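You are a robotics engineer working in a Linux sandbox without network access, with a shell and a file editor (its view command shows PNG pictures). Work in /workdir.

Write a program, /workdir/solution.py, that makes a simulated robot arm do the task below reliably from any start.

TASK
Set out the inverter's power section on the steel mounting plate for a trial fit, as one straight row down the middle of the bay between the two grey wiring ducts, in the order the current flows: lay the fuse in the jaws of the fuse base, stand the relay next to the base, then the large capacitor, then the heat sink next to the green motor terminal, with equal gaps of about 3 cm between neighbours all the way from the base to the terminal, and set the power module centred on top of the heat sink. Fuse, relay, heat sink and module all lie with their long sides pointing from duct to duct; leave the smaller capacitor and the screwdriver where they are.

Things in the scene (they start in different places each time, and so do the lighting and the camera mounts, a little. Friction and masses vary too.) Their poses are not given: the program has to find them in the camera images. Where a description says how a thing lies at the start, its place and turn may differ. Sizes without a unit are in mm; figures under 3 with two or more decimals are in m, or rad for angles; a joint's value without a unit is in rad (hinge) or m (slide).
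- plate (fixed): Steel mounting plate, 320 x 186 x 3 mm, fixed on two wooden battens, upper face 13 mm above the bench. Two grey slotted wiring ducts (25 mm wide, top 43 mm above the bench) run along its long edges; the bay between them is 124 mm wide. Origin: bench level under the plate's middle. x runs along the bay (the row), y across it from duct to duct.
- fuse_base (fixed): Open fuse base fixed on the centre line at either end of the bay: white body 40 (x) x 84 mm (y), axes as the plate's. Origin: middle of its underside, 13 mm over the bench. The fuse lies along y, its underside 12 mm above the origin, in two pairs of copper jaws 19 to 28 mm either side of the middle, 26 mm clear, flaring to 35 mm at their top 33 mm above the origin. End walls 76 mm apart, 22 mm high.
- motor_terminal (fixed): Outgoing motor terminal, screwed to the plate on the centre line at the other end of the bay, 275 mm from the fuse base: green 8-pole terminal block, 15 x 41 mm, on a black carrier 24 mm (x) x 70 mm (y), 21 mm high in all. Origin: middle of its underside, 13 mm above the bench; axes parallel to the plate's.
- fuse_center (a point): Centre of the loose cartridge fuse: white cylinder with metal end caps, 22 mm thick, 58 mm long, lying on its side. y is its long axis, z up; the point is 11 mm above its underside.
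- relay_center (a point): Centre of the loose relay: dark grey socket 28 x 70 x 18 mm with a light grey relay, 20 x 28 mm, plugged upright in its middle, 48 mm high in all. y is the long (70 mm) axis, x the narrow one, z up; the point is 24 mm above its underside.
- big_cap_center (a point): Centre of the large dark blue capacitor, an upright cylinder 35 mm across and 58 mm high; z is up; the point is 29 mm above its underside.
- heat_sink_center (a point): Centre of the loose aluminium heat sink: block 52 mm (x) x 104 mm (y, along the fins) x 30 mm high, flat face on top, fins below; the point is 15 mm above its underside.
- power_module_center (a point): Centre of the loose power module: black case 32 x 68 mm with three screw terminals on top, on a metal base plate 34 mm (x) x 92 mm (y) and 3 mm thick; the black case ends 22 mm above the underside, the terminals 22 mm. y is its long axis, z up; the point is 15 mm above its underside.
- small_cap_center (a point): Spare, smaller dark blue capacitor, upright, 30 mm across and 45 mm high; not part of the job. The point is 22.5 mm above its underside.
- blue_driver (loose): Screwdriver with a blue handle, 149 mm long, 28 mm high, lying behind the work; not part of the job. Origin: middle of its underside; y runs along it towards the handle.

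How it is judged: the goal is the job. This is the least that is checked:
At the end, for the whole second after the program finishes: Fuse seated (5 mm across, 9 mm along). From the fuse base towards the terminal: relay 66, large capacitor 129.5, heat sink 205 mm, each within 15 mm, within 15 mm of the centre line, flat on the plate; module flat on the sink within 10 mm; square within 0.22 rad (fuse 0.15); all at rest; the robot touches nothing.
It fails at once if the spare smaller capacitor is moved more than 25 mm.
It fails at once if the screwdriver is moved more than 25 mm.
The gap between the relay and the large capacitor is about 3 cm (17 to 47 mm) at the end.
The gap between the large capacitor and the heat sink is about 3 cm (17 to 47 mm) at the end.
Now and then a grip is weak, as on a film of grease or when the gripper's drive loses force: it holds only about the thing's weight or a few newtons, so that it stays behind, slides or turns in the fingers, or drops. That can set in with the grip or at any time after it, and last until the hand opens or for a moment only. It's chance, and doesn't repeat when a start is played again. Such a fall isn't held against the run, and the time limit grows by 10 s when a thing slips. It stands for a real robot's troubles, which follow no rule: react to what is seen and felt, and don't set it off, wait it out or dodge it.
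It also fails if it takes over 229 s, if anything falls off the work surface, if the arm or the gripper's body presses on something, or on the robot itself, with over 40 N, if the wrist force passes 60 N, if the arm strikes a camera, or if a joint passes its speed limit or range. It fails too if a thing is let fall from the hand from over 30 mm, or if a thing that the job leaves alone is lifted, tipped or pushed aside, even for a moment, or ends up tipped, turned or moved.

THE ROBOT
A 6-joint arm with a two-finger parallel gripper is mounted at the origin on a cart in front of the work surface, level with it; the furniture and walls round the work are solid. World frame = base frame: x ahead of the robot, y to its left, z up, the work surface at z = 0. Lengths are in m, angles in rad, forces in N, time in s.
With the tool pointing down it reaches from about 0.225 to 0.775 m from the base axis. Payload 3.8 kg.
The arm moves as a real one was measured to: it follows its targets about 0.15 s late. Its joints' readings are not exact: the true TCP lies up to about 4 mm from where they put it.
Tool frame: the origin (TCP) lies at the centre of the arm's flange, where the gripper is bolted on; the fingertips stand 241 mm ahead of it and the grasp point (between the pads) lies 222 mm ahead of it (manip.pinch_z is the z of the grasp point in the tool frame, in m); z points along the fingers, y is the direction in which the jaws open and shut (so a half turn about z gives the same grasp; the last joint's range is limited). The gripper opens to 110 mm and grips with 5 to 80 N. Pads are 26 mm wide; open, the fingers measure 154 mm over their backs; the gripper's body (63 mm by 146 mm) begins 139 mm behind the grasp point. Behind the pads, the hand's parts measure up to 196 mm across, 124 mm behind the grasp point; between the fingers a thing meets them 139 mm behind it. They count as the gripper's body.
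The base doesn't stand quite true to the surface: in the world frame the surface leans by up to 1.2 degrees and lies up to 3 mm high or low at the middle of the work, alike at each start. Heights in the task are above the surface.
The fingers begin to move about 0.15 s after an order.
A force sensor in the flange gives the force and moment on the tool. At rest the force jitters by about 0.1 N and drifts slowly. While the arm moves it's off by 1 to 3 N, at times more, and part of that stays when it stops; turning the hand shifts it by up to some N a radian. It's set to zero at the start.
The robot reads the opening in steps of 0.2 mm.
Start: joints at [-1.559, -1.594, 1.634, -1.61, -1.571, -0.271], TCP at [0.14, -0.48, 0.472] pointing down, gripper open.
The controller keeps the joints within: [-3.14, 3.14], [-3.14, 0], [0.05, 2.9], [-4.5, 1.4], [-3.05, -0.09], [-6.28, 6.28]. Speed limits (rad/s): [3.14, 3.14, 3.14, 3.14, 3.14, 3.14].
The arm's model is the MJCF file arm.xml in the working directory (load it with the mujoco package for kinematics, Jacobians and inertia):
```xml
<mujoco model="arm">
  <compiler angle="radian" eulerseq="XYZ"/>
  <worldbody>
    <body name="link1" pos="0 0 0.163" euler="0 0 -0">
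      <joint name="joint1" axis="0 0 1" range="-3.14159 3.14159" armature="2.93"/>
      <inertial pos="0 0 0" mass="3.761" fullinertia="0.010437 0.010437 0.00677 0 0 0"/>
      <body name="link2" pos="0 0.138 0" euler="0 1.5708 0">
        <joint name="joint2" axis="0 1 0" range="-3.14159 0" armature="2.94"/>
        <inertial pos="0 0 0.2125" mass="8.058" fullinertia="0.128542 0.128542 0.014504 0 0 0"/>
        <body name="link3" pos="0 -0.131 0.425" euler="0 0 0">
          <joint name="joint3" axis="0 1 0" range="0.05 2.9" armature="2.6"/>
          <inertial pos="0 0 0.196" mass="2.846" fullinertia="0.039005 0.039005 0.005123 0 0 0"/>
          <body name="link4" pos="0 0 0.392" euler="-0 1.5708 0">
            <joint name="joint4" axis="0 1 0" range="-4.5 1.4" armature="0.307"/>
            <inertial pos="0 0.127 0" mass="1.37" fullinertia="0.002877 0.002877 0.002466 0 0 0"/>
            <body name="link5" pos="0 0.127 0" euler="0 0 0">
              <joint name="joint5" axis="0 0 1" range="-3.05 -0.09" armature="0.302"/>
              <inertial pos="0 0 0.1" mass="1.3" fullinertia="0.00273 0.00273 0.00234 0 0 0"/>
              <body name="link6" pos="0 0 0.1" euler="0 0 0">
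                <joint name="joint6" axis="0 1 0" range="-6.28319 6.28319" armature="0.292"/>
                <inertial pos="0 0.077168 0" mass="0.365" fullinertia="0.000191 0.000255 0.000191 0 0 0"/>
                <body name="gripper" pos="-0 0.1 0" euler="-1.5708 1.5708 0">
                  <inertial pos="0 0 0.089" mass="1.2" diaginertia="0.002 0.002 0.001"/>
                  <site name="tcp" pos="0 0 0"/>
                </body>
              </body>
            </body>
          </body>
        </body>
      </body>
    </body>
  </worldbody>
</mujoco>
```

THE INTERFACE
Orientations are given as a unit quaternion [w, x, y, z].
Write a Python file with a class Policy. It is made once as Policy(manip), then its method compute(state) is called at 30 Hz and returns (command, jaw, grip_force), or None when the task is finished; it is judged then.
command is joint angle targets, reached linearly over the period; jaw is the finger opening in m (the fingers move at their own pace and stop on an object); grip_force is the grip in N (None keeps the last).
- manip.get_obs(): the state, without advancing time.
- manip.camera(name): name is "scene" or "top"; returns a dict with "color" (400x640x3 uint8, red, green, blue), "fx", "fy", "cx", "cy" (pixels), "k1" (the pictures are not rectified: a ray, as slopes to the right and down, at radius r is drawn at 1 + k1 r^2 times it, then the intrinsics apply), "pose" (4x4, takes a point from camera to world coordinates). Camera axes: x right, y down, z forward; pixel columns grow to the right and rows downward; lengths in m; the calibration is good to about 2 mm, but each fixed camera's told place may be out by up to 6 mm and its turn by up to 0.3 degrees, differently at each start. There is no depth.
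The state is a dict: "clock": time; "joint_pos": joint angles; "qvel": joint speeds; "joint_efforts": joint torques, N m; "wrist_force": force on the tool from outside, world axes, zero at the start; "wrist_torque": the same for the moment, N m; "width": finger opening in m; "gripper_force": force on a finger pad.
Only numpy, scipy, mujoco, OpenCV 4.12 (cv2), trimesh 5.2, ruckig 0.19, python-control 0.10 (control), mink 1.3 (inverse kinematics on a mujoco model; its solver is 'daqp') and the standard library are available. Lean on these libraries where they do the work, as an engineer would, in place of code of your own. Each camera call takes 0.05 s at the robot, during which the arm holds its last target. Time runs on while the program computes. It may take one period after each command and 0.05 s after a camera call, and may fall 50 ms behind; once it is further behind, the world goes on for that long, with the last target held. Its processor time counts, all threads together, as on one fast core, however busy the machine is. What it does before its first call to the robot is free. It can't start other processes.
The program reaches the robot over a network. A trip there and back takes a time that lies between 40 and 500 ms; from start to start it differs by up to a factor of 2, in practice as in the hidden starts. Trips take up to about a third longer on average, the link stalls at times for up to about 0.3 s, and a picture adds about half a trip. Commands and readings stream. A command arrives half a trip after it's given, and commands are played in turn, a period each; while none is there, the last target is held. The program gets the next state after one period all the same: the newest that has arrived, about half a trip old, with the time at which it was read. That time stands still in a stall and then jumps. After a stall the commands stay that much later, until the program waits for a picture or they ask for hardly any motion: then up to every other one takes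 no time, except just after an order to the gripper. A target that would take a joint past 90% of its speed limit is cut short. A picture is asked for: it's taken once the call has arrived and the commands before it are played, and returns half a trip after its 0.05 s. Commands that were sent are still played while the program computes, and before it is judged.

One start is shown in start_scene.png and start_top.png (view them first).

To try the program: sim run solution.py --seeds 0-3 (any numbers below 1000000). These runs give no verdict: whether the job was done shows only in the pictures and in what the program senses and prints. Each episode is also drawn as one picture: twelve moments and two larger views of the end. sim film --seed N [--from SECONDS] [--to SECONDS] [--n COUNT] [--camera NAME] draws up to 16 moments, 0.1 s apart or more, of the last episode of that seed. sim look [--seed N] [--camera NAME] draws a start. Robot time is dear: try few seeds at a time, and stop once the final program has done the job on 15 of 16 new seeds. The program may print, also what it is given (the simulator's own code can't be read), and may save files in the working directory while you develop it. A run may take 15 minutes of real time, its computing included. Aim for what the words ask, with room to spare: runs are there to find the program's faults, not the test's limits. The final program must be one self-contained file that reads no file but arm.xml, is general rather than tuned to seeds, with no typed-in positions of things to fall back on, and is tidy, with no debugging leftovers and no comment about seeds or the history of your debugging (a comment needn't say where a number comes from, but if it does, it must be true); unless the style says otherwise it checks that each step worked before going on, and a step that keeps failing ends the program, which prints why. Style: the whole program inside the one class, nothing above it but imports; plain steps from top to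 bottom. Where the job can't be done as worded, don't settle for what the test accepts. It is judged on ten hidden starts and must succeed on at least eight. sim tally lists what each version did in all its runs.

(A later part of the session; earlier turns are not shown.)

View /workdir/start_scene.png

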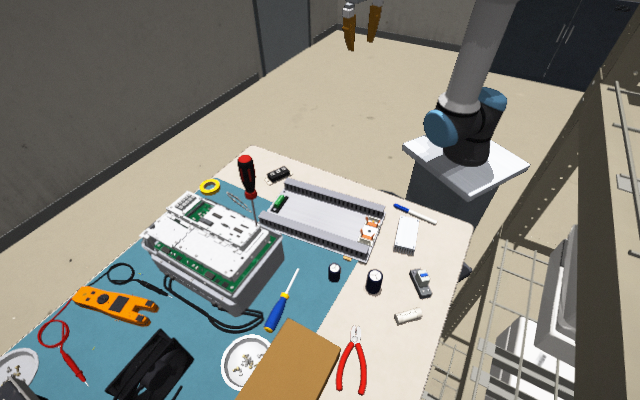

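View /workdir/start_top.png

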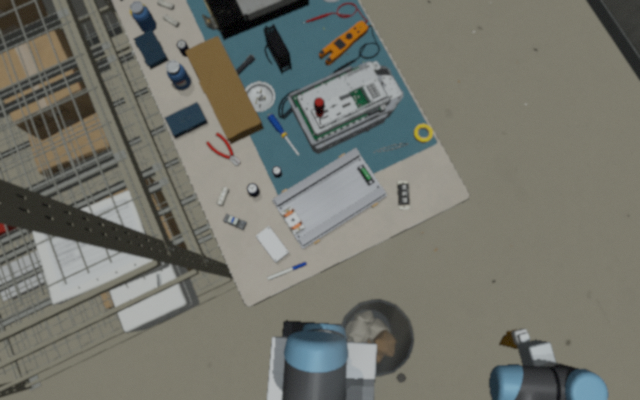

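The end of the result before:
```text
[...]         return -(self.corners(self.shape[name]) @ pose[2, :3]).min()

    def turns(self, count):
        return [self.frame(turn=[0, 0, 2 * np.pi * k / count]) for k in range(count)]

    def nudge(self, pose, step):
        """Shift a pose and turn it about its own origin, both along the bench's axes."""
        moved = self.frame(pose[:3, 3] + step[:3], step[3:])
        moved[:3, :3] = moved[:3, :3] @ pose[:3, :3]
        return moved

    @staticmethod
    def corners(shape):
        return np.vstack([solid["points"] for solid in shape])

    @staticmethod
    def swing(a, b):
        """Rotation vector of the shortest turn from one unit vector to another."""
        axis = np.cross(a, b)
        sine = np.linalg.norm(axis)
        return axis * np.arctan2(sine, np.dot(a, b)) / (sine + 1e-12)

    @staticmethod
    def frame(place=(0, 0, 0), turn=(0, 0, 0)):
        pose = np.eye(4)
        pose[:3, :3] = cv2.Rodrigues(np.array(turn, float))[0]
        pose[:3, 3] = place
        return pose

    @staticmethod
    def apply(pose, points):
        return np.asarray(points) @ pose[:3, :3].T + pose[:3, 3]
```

```bash
cd /workdir; PYTHONPATH=dev python - <<'E'
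from ed import *
meth('foreground','''
    def backdrop(self, name):
        """Both views, with the other parts, as last pictured, counted as this one's background."""
        cams = []
        for cam in self.cams.values():
            stayed = {other: pose for other, pose in self.pose.items()
                      if other != name and other in self.holds and np.array_equal(pose, self.before[other])}
            taken = self.outline(cam, stayed, 7) > self.outline(cam, {name: self.before[name]}, 5)
            earlier = self.earlier[cam["name"]]["image"]
            cams.append({**cam, "empty": np.where(taken[..., None], earlier, cam["empty"])})
        return cams

    def foreground(self, name):
        """Both views with a part's background painted over in the bench's colour."""
        cams = self.backdrop(name)
        for cam in cams:
            cam["new"] = abs(cam["image"] - cam["empty"]).max(-1) > 0.06
            cam["image"] = np.where(cam["new"][..., None], cam["image"], np.float32(1))
        return cams
''')
rep("self.others(name), self.cams.values()\n","self.others(name), self.backdrop(name)\n")
rep("        self.pose[moved] = expected\n","        self.before = dict(self.pose)\n        self.pose[moved] = expected\n")
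rep("def outline(self, cam, names, grow):","def outline(self, cam, poses, grow):")
rep("        for name in names:\n","        for name, pose in poses.items():\n")
rep('self.apply(self.pose[name], solid["points"])','self.apply(pose, solid["points"])')
rep("self.outline(cam, self.holds, 7)","self.outline(cam, {name: self.pose[name] for name in self.holds}, 7)")
rep("self.outline(top, [name], 3)","self.outline(top, {name: self.pose[name]}, 3)")
rep("        self.pose, self.start = {}, {}                         # where things are, and where they were at first","        self.pose, self.before, self.start = {}, {}, {}        # things' poses: now, one move ago, at first")
rep("t=t*rng.uniform(.93,1.1,(len(t),1))","t=t*np.random.default_rng(int(abs(truth[name][0,3])*1e6)).uniform(.93,1.1,(len(t),1))",'dev/drop.py')
E
python dev/drop.py "range(100,200)" | sort -n > data/drop.txt; grep BAD data/drop.txt | cut -c1-200; wc -l data/drop.txt
python dev/t10.py 2439985:5,6,7,8,9,10,11,12,13 2515211:9 2508906:8,9 2740289:6,7,8,9 2428785:7,8,9
```

```text
107 relay up [ 0.   -0.81 -0.58] z 38 | err 15.6 mm 55 deg q 0.68 t 3.7 BADSEE| sin>home(0.1s) mod>home(0.2s) BADPLAN there is no room to move the relay
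149 sink up [0.01 0.   1.  ] z 36 | err 27.7 mm 3 deg q 0.80 t 8.9 BADSEE| sin>home(0.1s)
161 fuse up [0. 0. 1.] z 11 BADSEE the fuse is nowhere to be seen fus>home(0.0s)
190 relay up [-0.  0. -1.] z 37 | err 0.1 mm 0 deg q 0.99 t 3.5 | cap>home(1.0s) BADPLAN there is no room to move the relay
100 data/drop.txt
2439985 5 t 0.3
    sink [-2.306 -4.998 -0.007] [-0.  0.  1.] yaw 0.002 [1390.145    0.912]
2439985 6 t 1.1
    module [-0.553  1.233 -0.007] [0. 0. 1.] yaw 0.020 [1340.815    0.701]
2439985 7 t 3.5
    capacitor [-242.223   42.897  -24.772] [ 0. -1. -0.] yaw -0.841 [1942.874    0.833]
2439985 8 t 3.6
    capacitor [-257.906   33.329  -24.772] [ 0. -1. -0.] yaw 0.120 [1896.456    0.798]
2439985 9 t 0.5
    capacitor [-257.866   33.388  -24.772] [ 0. -1. -0.] yaw 0.109 [1892.022    0.796]
2439985 10 t 0.5
    capacitor [-0.822  2.069 -0.005] [0. 0. 1.] yaw -0.199 [1127.326    0.8  ]
2439985 11 t 3.5
    relay [-268.478   78.829  -23.016] [-1.     0.    -0.001] yaw 0.001 [1721.15     0.886]
2439985 12 t 0.3
    relay [ 0.088  1.794 -0.007] [-0.  0.  1.] yaw 0.023 [1255.771    0.824]
2439985 13 t 0.3
    fuse [-0.47  -0.362 -0.004] [0. 0. 1.] yaw 0.029 [377.672   0.864]
2515211 9 t 0.9
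    module [-0.066  0.747 -0.007] [0. 0. 1.] yaw -0.006 [981.823   0.503]
2508906 8 t 0.8
    capacitor [ 1.356  0.357 -0.006] [-0. -0.  1.] yaw -0.072 [1096.045    0.725]
2508906 9 t 1.4
    sink [ 1.58  -0.833 -0.007] [0. 0. 1.] yaw -0.006 [334.173   0.649]
    module [-2.674  0.956 -0.007] [0. 0. 1.] yaw 0.006 [1643.469    0.747]
2740289 6 t 1.1
    module [-1.056  1.616 -0.007] [-0.  0.  1.] yaw 0.015 [1585.575    0.692]
2740289 7 t 0.4
    capacitor [-0.669  1.628 -0.006] [0. 0. 1.] yaw 0.138 [1321.223    0.813]
2740289 8 t 0.4
    relay [-1.573  2.748 -0.007] [-0.  0.  1.] yaw 0.015 [1330.539    0.773]
2740289 9 t 0.4
    fuse [-1.465  0.628 -0.003] [0. 0. 1.] yaw -0.003 [212.553   0.777]
2428785 7 t 0.5
    capacitor [ 1.15   0.203 -0.006] [-0. -0.  1.] yaw 0.191 [1059.17     0.724]
2428785 8 t 0.4
    relay [-0.78   0.252 -0.007] [0. 0. 1.] yaw 0.014 [1283.78     0.828]
2428785 9 t 0.3
    fuse [ 1.044 -0.685 -0.004] [ 0. -0.  1.] yaw 0.004 [241.561   0.806]
```

```bash
cd /workdir; md5sum solution.py; sim run solution.py --seeds 1000-1003
```

```text
1b08c242350bdf9a58bc804c80c7e6eb  solution.py
seed 1000: ran (112.17 s, 11.32 s of it while the program computed)
  peaks (forces smoothed over 0.04 s; joint_speed as a share of its limit): {'wrist_N': 26.97, 'joint_speed': 0.8}
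  printed:
    All five parts are seen in place.
seed 1001: ran (112.78 s, 10.93 s of it while the program computed)
  peaks (forces smoothed over 0.04 s; joint_speed as a share of its limit): {'wrist_N': 28.09, 'joint_speed': 0.8}
  printed:
    All five parts are seen in place.
seed 1002: ran (152.3 s, 18.48 s of it while the program computed)
  peaks (forces smoothed over 0.04 s; joint_speed as a share of its limit): {'wrist_N': 30.9, 'joint_speed': 0.78}
  printed:
    Poor grip on the capacitor: 33.3 mm, 8.8 N.
    All five parts are seen in place.
seed 1003: ran (119.38 s, 10.92 s of it while the program computed)
  peaks (forces smoothed over 0.04 s; joint_speed as a share of its limit): {'wrist_N': 30.95, 'joint_speed': 0.8}
  printed:
    All five parts are seen in place.
seed 1000 drawn, picture: /workdir/pics/film_18_1000.png
seed 1001 drawn, picture: /workdir/pics/film_18_1001.png
seed 1002 drawn, picture: /workdir/pics/film_18_1002.png
seed 1003 drawn, picture: /workdir/pics/film_18_1003.png
4 run
```

```bash
cd /workdir; sim run solution.py --seeds 1004-1007 | grep -v drawn; cat > dev/ends.py <<'E'
import cv2,glob,sys,os,numpy as np
A=[]
for s in eval(sys.argv[1]):
    im=cv2.imread(max(glob.glob(f'pics/film_*_{s}.png'),key=os.path.getmtime))
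    a=cv2.resize(np.hstack([im[815:975,210:410],im[840:1000,790:990]]),None,fx=2.4,fy=2.4,interpolation=cv2.INTER_CUBIC);cv2.putText(a,str(s),(5,25),0,.8,(0,255,255),2);A.append(a)
cv2.imwrite('dev/a.png',np.vstack([np.hstack(A[i:i+2]) for i in range(0,len(A),2)]))
E
python dev/ends.py "range(1000,1008)"
```

View /workdir/dev/a.png

```text
seed 1004: ran (115.79 s, 11.62 s of it while the program computed)
  peaks (forces smoothed over 0.04 s; joint_speed as a share of its limit): {'wrist_N': 32.94, 'joint_speed': 0.76}
  printed:
    All five parts are seen in place.
seed 1005: ran (112.4 s, 11.21 s of it while the program computed)
  peaks (forces smoothed over 0.04 s; joint_speed as a share of its limit): {'wrist_N': 29.08, 'joint_speed': 0.82}
  printed:
    All five parts are seen in place.
seed 1006: ran (117.48 s, 11.32 s of it while the program computed)
  peaks (forces smoothed over 0.04 s; joint_speed as a share of its limit): {'wrist_N': 29.26, 'joint_speed': 0.81}
  printed:
    All five parts are seen in place.
seed 1007: ran (119.52 s, 11.44 s of it while the program computed)
  peaks (forces smoothed over 0.04 s; joint_speed as a share of its limit): {'wrist_N': 32.24, 'joint_speed': 0.77}
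  printed:
    All five parts are seen in place.
4 run
```

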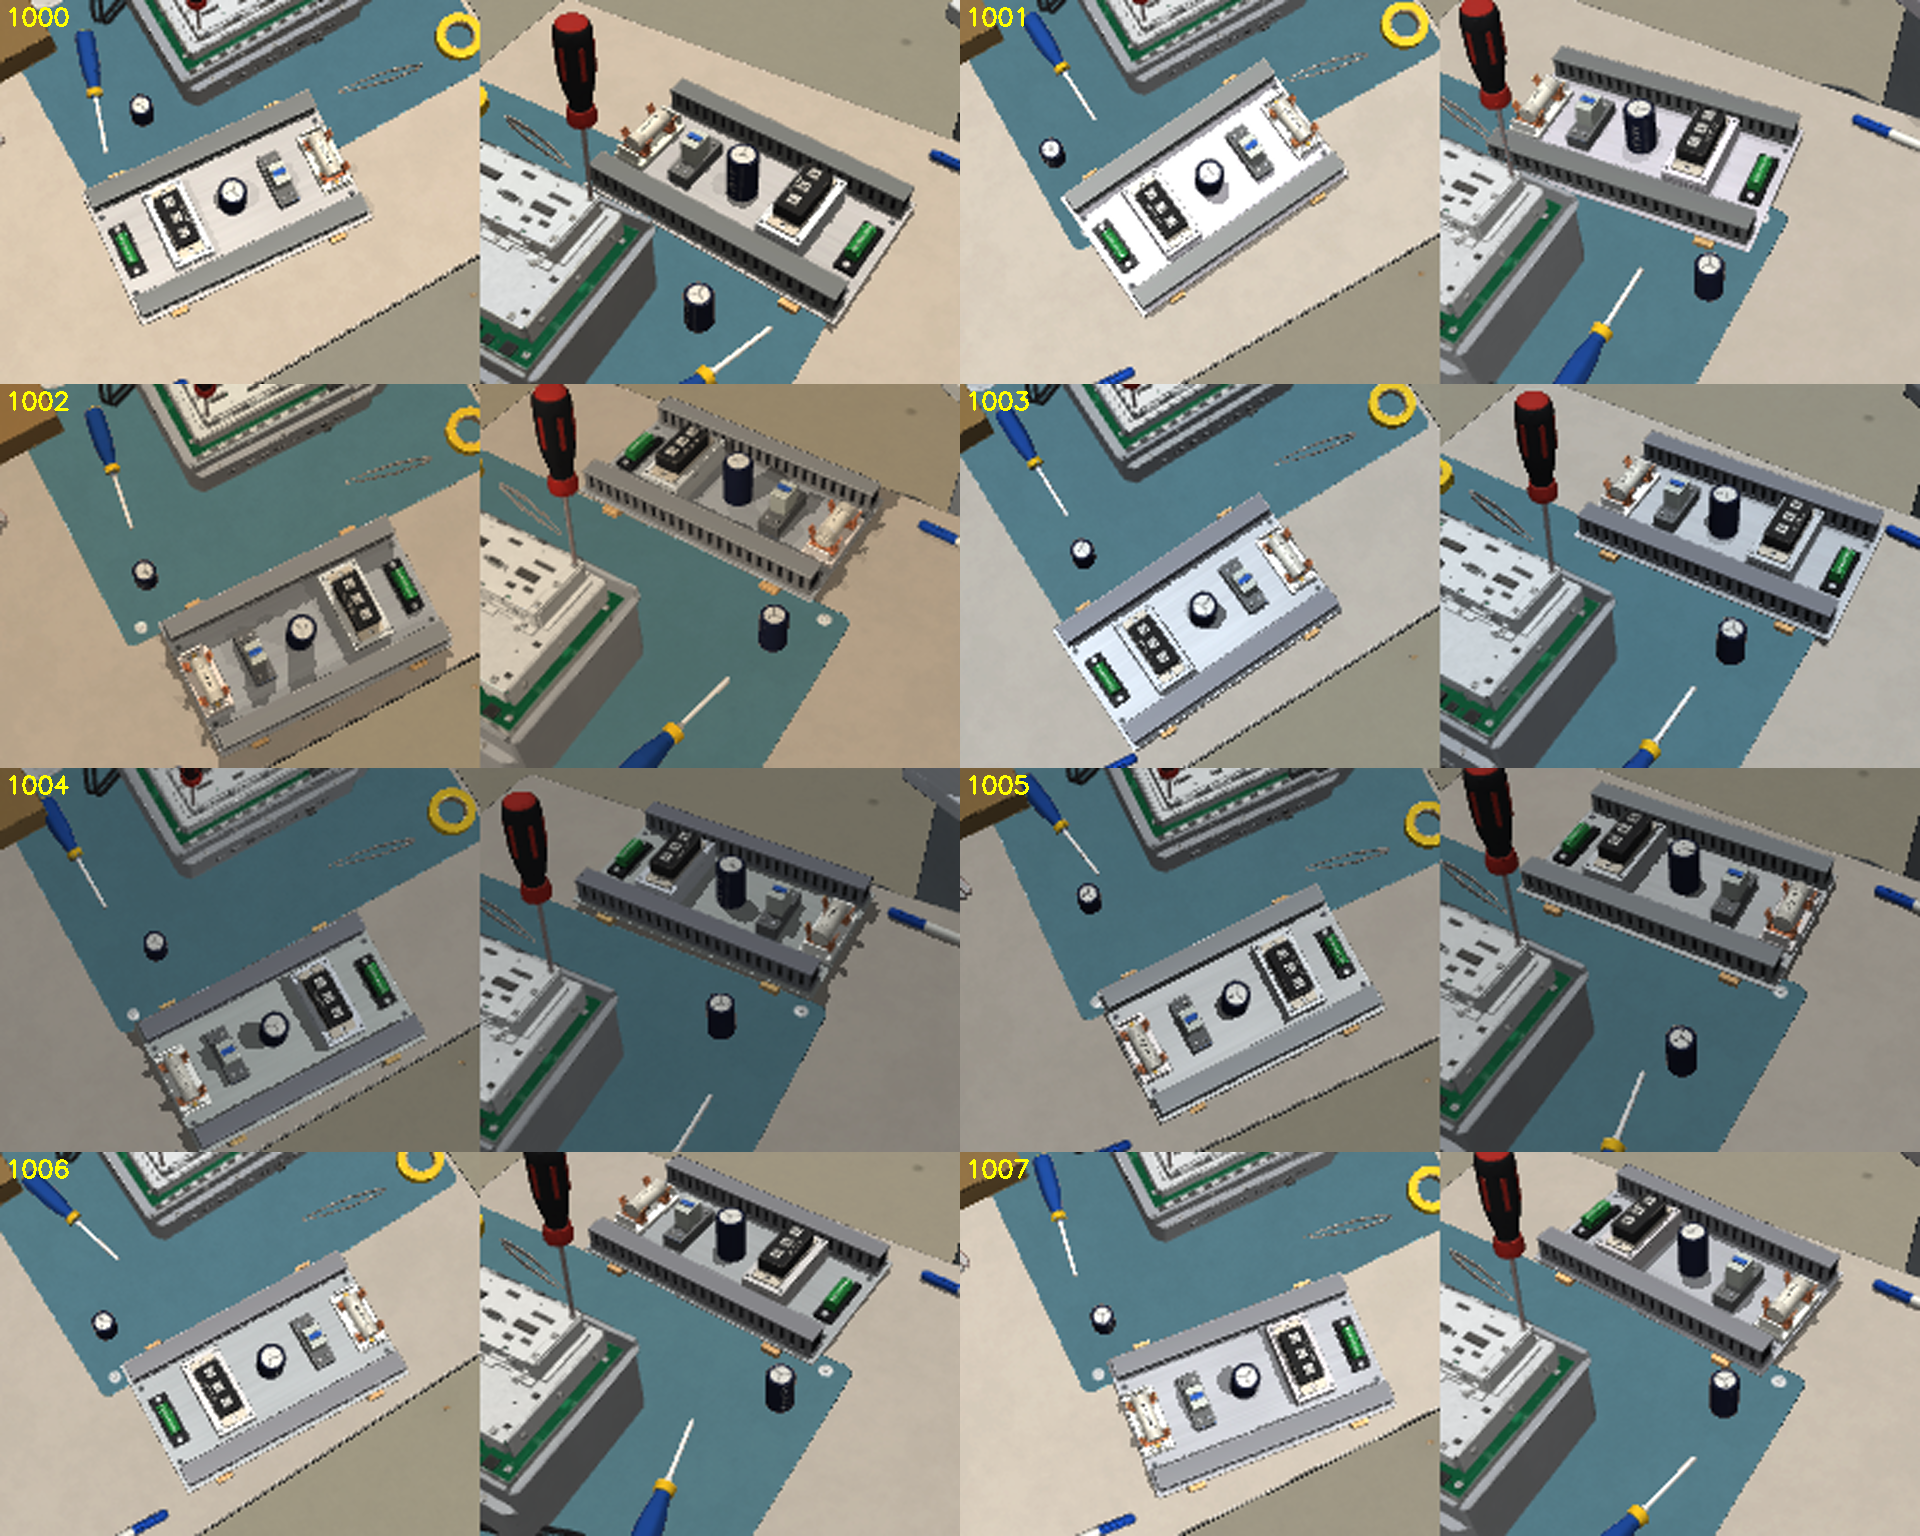

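View /workdir/pics/film_18_1002.png

```bash
cd /workdir; sim run solution.py --seeds 1008-1011 | grep -v drawn
```

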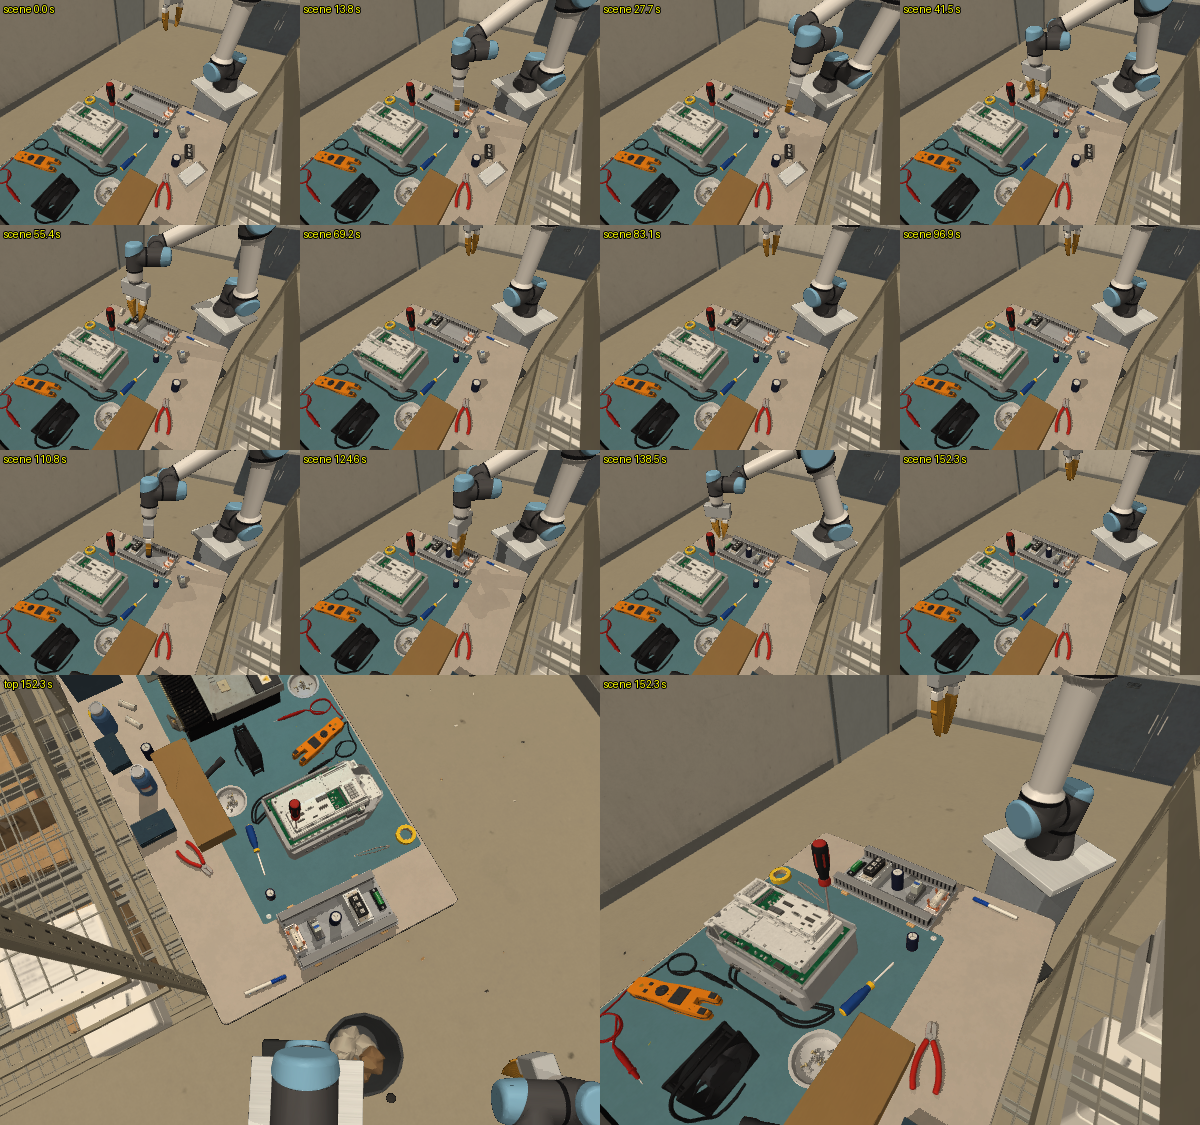

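```text
seed 1008: ran (131.76 s, 11.58 s of it while the program computed)
  peaks (forces smoothed over 0.04 s; joint_speed as a share of its limit): {'wrist_N': 31.9, 'joint_speed': 0.81}
  printed:
    Poor grip on the sink: 50.5 mm, 10.2 N.
    All five parts are seen in place.
seed 1009: ran (127.38 s, 11.53 s of it while the program computed)
  peaks (forces smoothed over 0.04 s; joint_speed as a share of its limit): {'wrist_N': 33.51, 'joint_speed': 0.8}
  printed:
    The module slipped from the fingers.
    All five parts are seen in place.
seed 1010: ran (135.27 s, 11.62 s of it while the program computed)
  peaks (forces smoothed over 0.04 s; joint_speed as a share of its limit): {'wrist_N': 29.99, 'joint_speed': 0.8}
  printed:
    The sink slipped from the fingers.
    All five parts are seen in place.
seed 1011: ran (130.45 s, 11.67 s of it while the program computed)
  peaks (forces smoothed over 0.04 s; joint_speed as a share of its limit): {'wrist_N': 29.24, 'joint_speed': 0.78}
  printed:
    Poor grip on the fuse: 21.3 mm, 1.8 N.
    All five parts are seen in place.
4 run
```

```bash
cd /workdir; f=$(sim film --seed 1002 --from 54 --to 86 --n 9 | grep -o '/workdir[^ ]*png'); cp $f dev/b.png; sim run solution.py --seeds 1012-1015 | grep -v drawn; python dev/ends.py "range(1008,1016)"; sim tally; md5sum solution.py
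```

View /workdir/dev/b.png

View /workdir/dev/a.png

```text
seed 1012: ran (117.85 s, 10.84 s of it while the program computed)
  peaks (forces smoothed over 0.04 s; joint_speed as a share of its limit): {'wrist_N': 33.76, 'joint_speed': 0.81}
  printed:
    All five parts are seen in place.
seed 1013: ran (125.52 s, 12.2 s of it while the program computed)
  peaks (forces smoothed over 0.04 s; joint_speed as a share of its limit): {'wrist_N': 27.7, 'joint_speed': 0.78}
  printed:
    Poor grip on the capacitor: 34.3 mm, 1.8 N.
    All five parts are seen in place.
seed 1014: ran (122.01 s, 11.28 s of it while the program computed)
  peaks (forces smoothed over 0.04 s; joint_speed as a share of its limit): {'wrist_N': 33.32, 'joint_speed': 0.8}
  printed:
    All five parts are seen in place.
seed 1015: ran (113.18 s, 10.95 s of it while the program computed)
  peaks (forces smoothed over 0.04 s; joint_speed as a share of its limit): {'wrist_N': 28.37, 'joint_speed': 0.8}
  printed:
    All five parts are seen in place.
4 run
version 1, dev/cap.py: 2 runs, on seeds 0-1; peak wrist force 0 N, highest fall 0 mm, largest shift of a thing to be left alone 0 mm
version 2, dev/probe.py: 1 runs, on seeds 0; peak wrist force 19 N, highest fall 0 mm, largest shift of a thing to be left alone 0 mm
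version 3, dev/logged.py: 1 runs, on seeds 0; peak wrist force 28 N, highest fall 0 mm, largest shift of a thing to be left alone 0 mm
version 4, dev/logged.py: 4 runs, on seeds 1-4; peak wrist force 33 N, highest fall 1 mm, largest shift of a thing to be left alone 0 mm
version 5, dev/logged.py: 4 runs, on seeds 8,20,23,79; peak wrist force 34 N, highest fall 0 mm, largest shift of a thing to be left alone 0 mm
version 6, dev/logged.py: 2 runs, on seeds 0,5; peak wrist force 32 N, highest fall 8 mm, largest shift of a thing to be left alone 0 mm
version 7, solution.py as it stands: 16 runs, on seeds 1000-1015; peak wrist force 34 N, highest fall 1 mm, largest shift of a thing to be left alone 0 mm
1b08c242350bdf9a58bc804c80c7e6eb  solution.py
```

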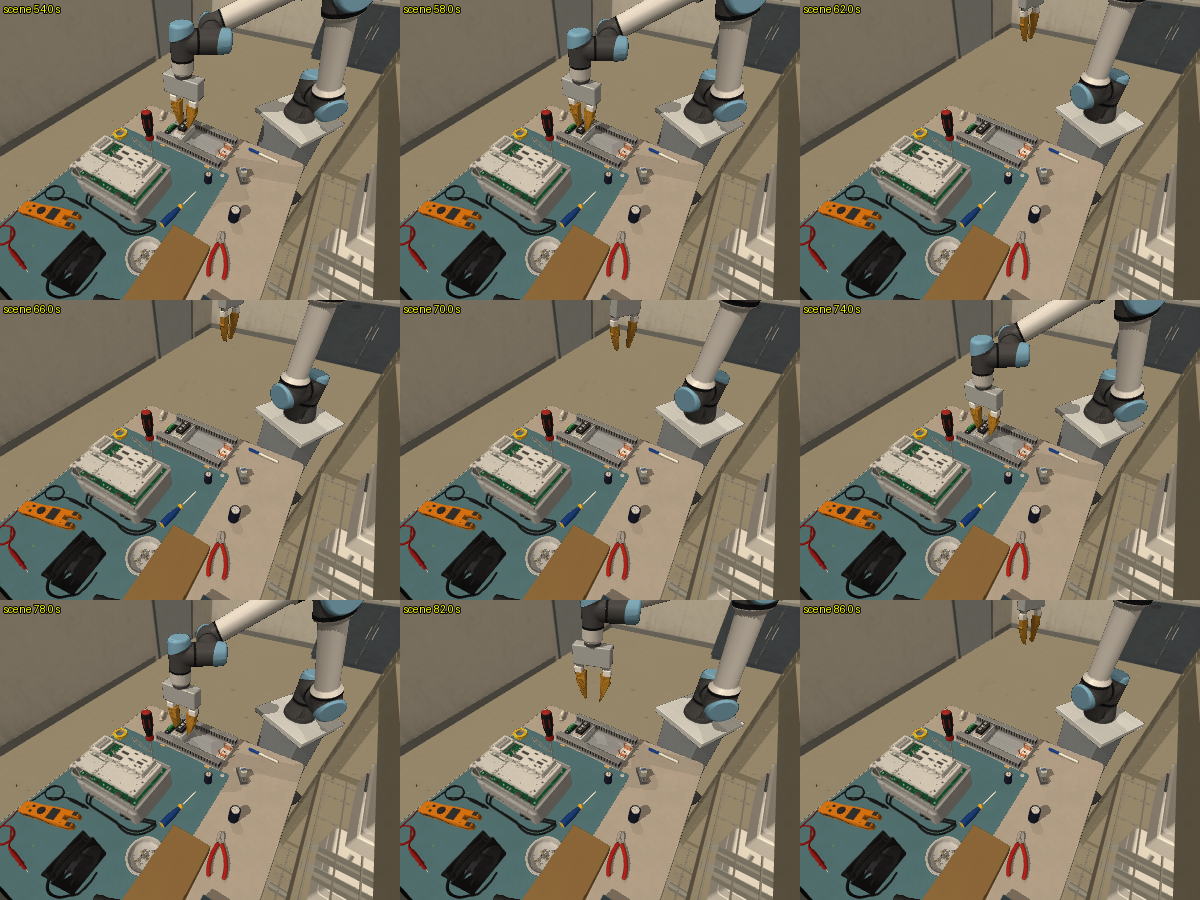

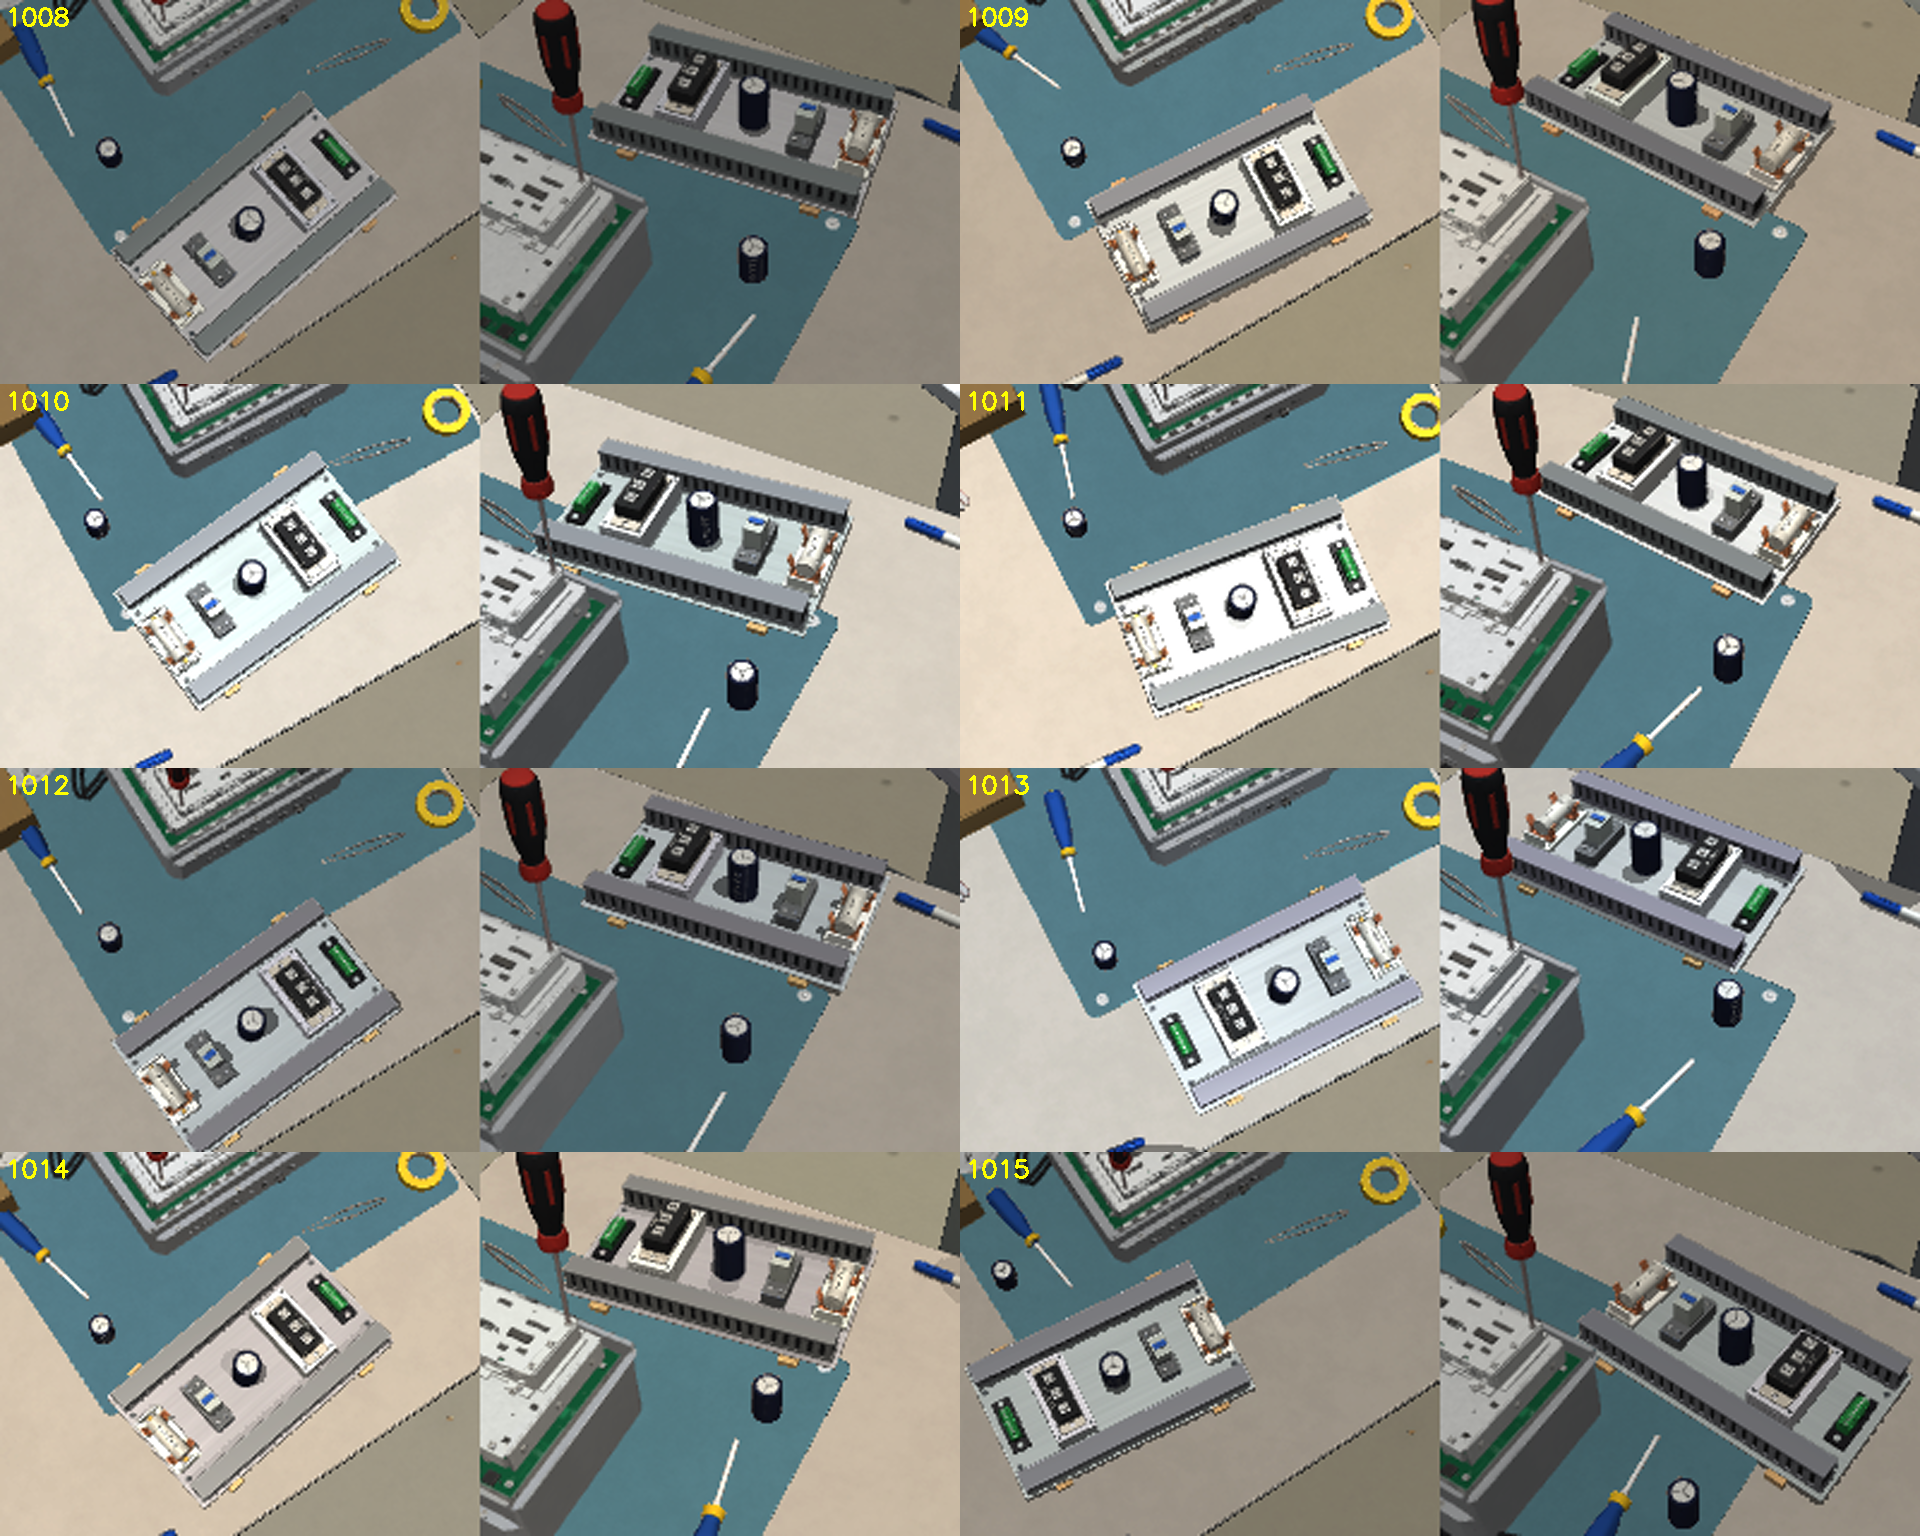

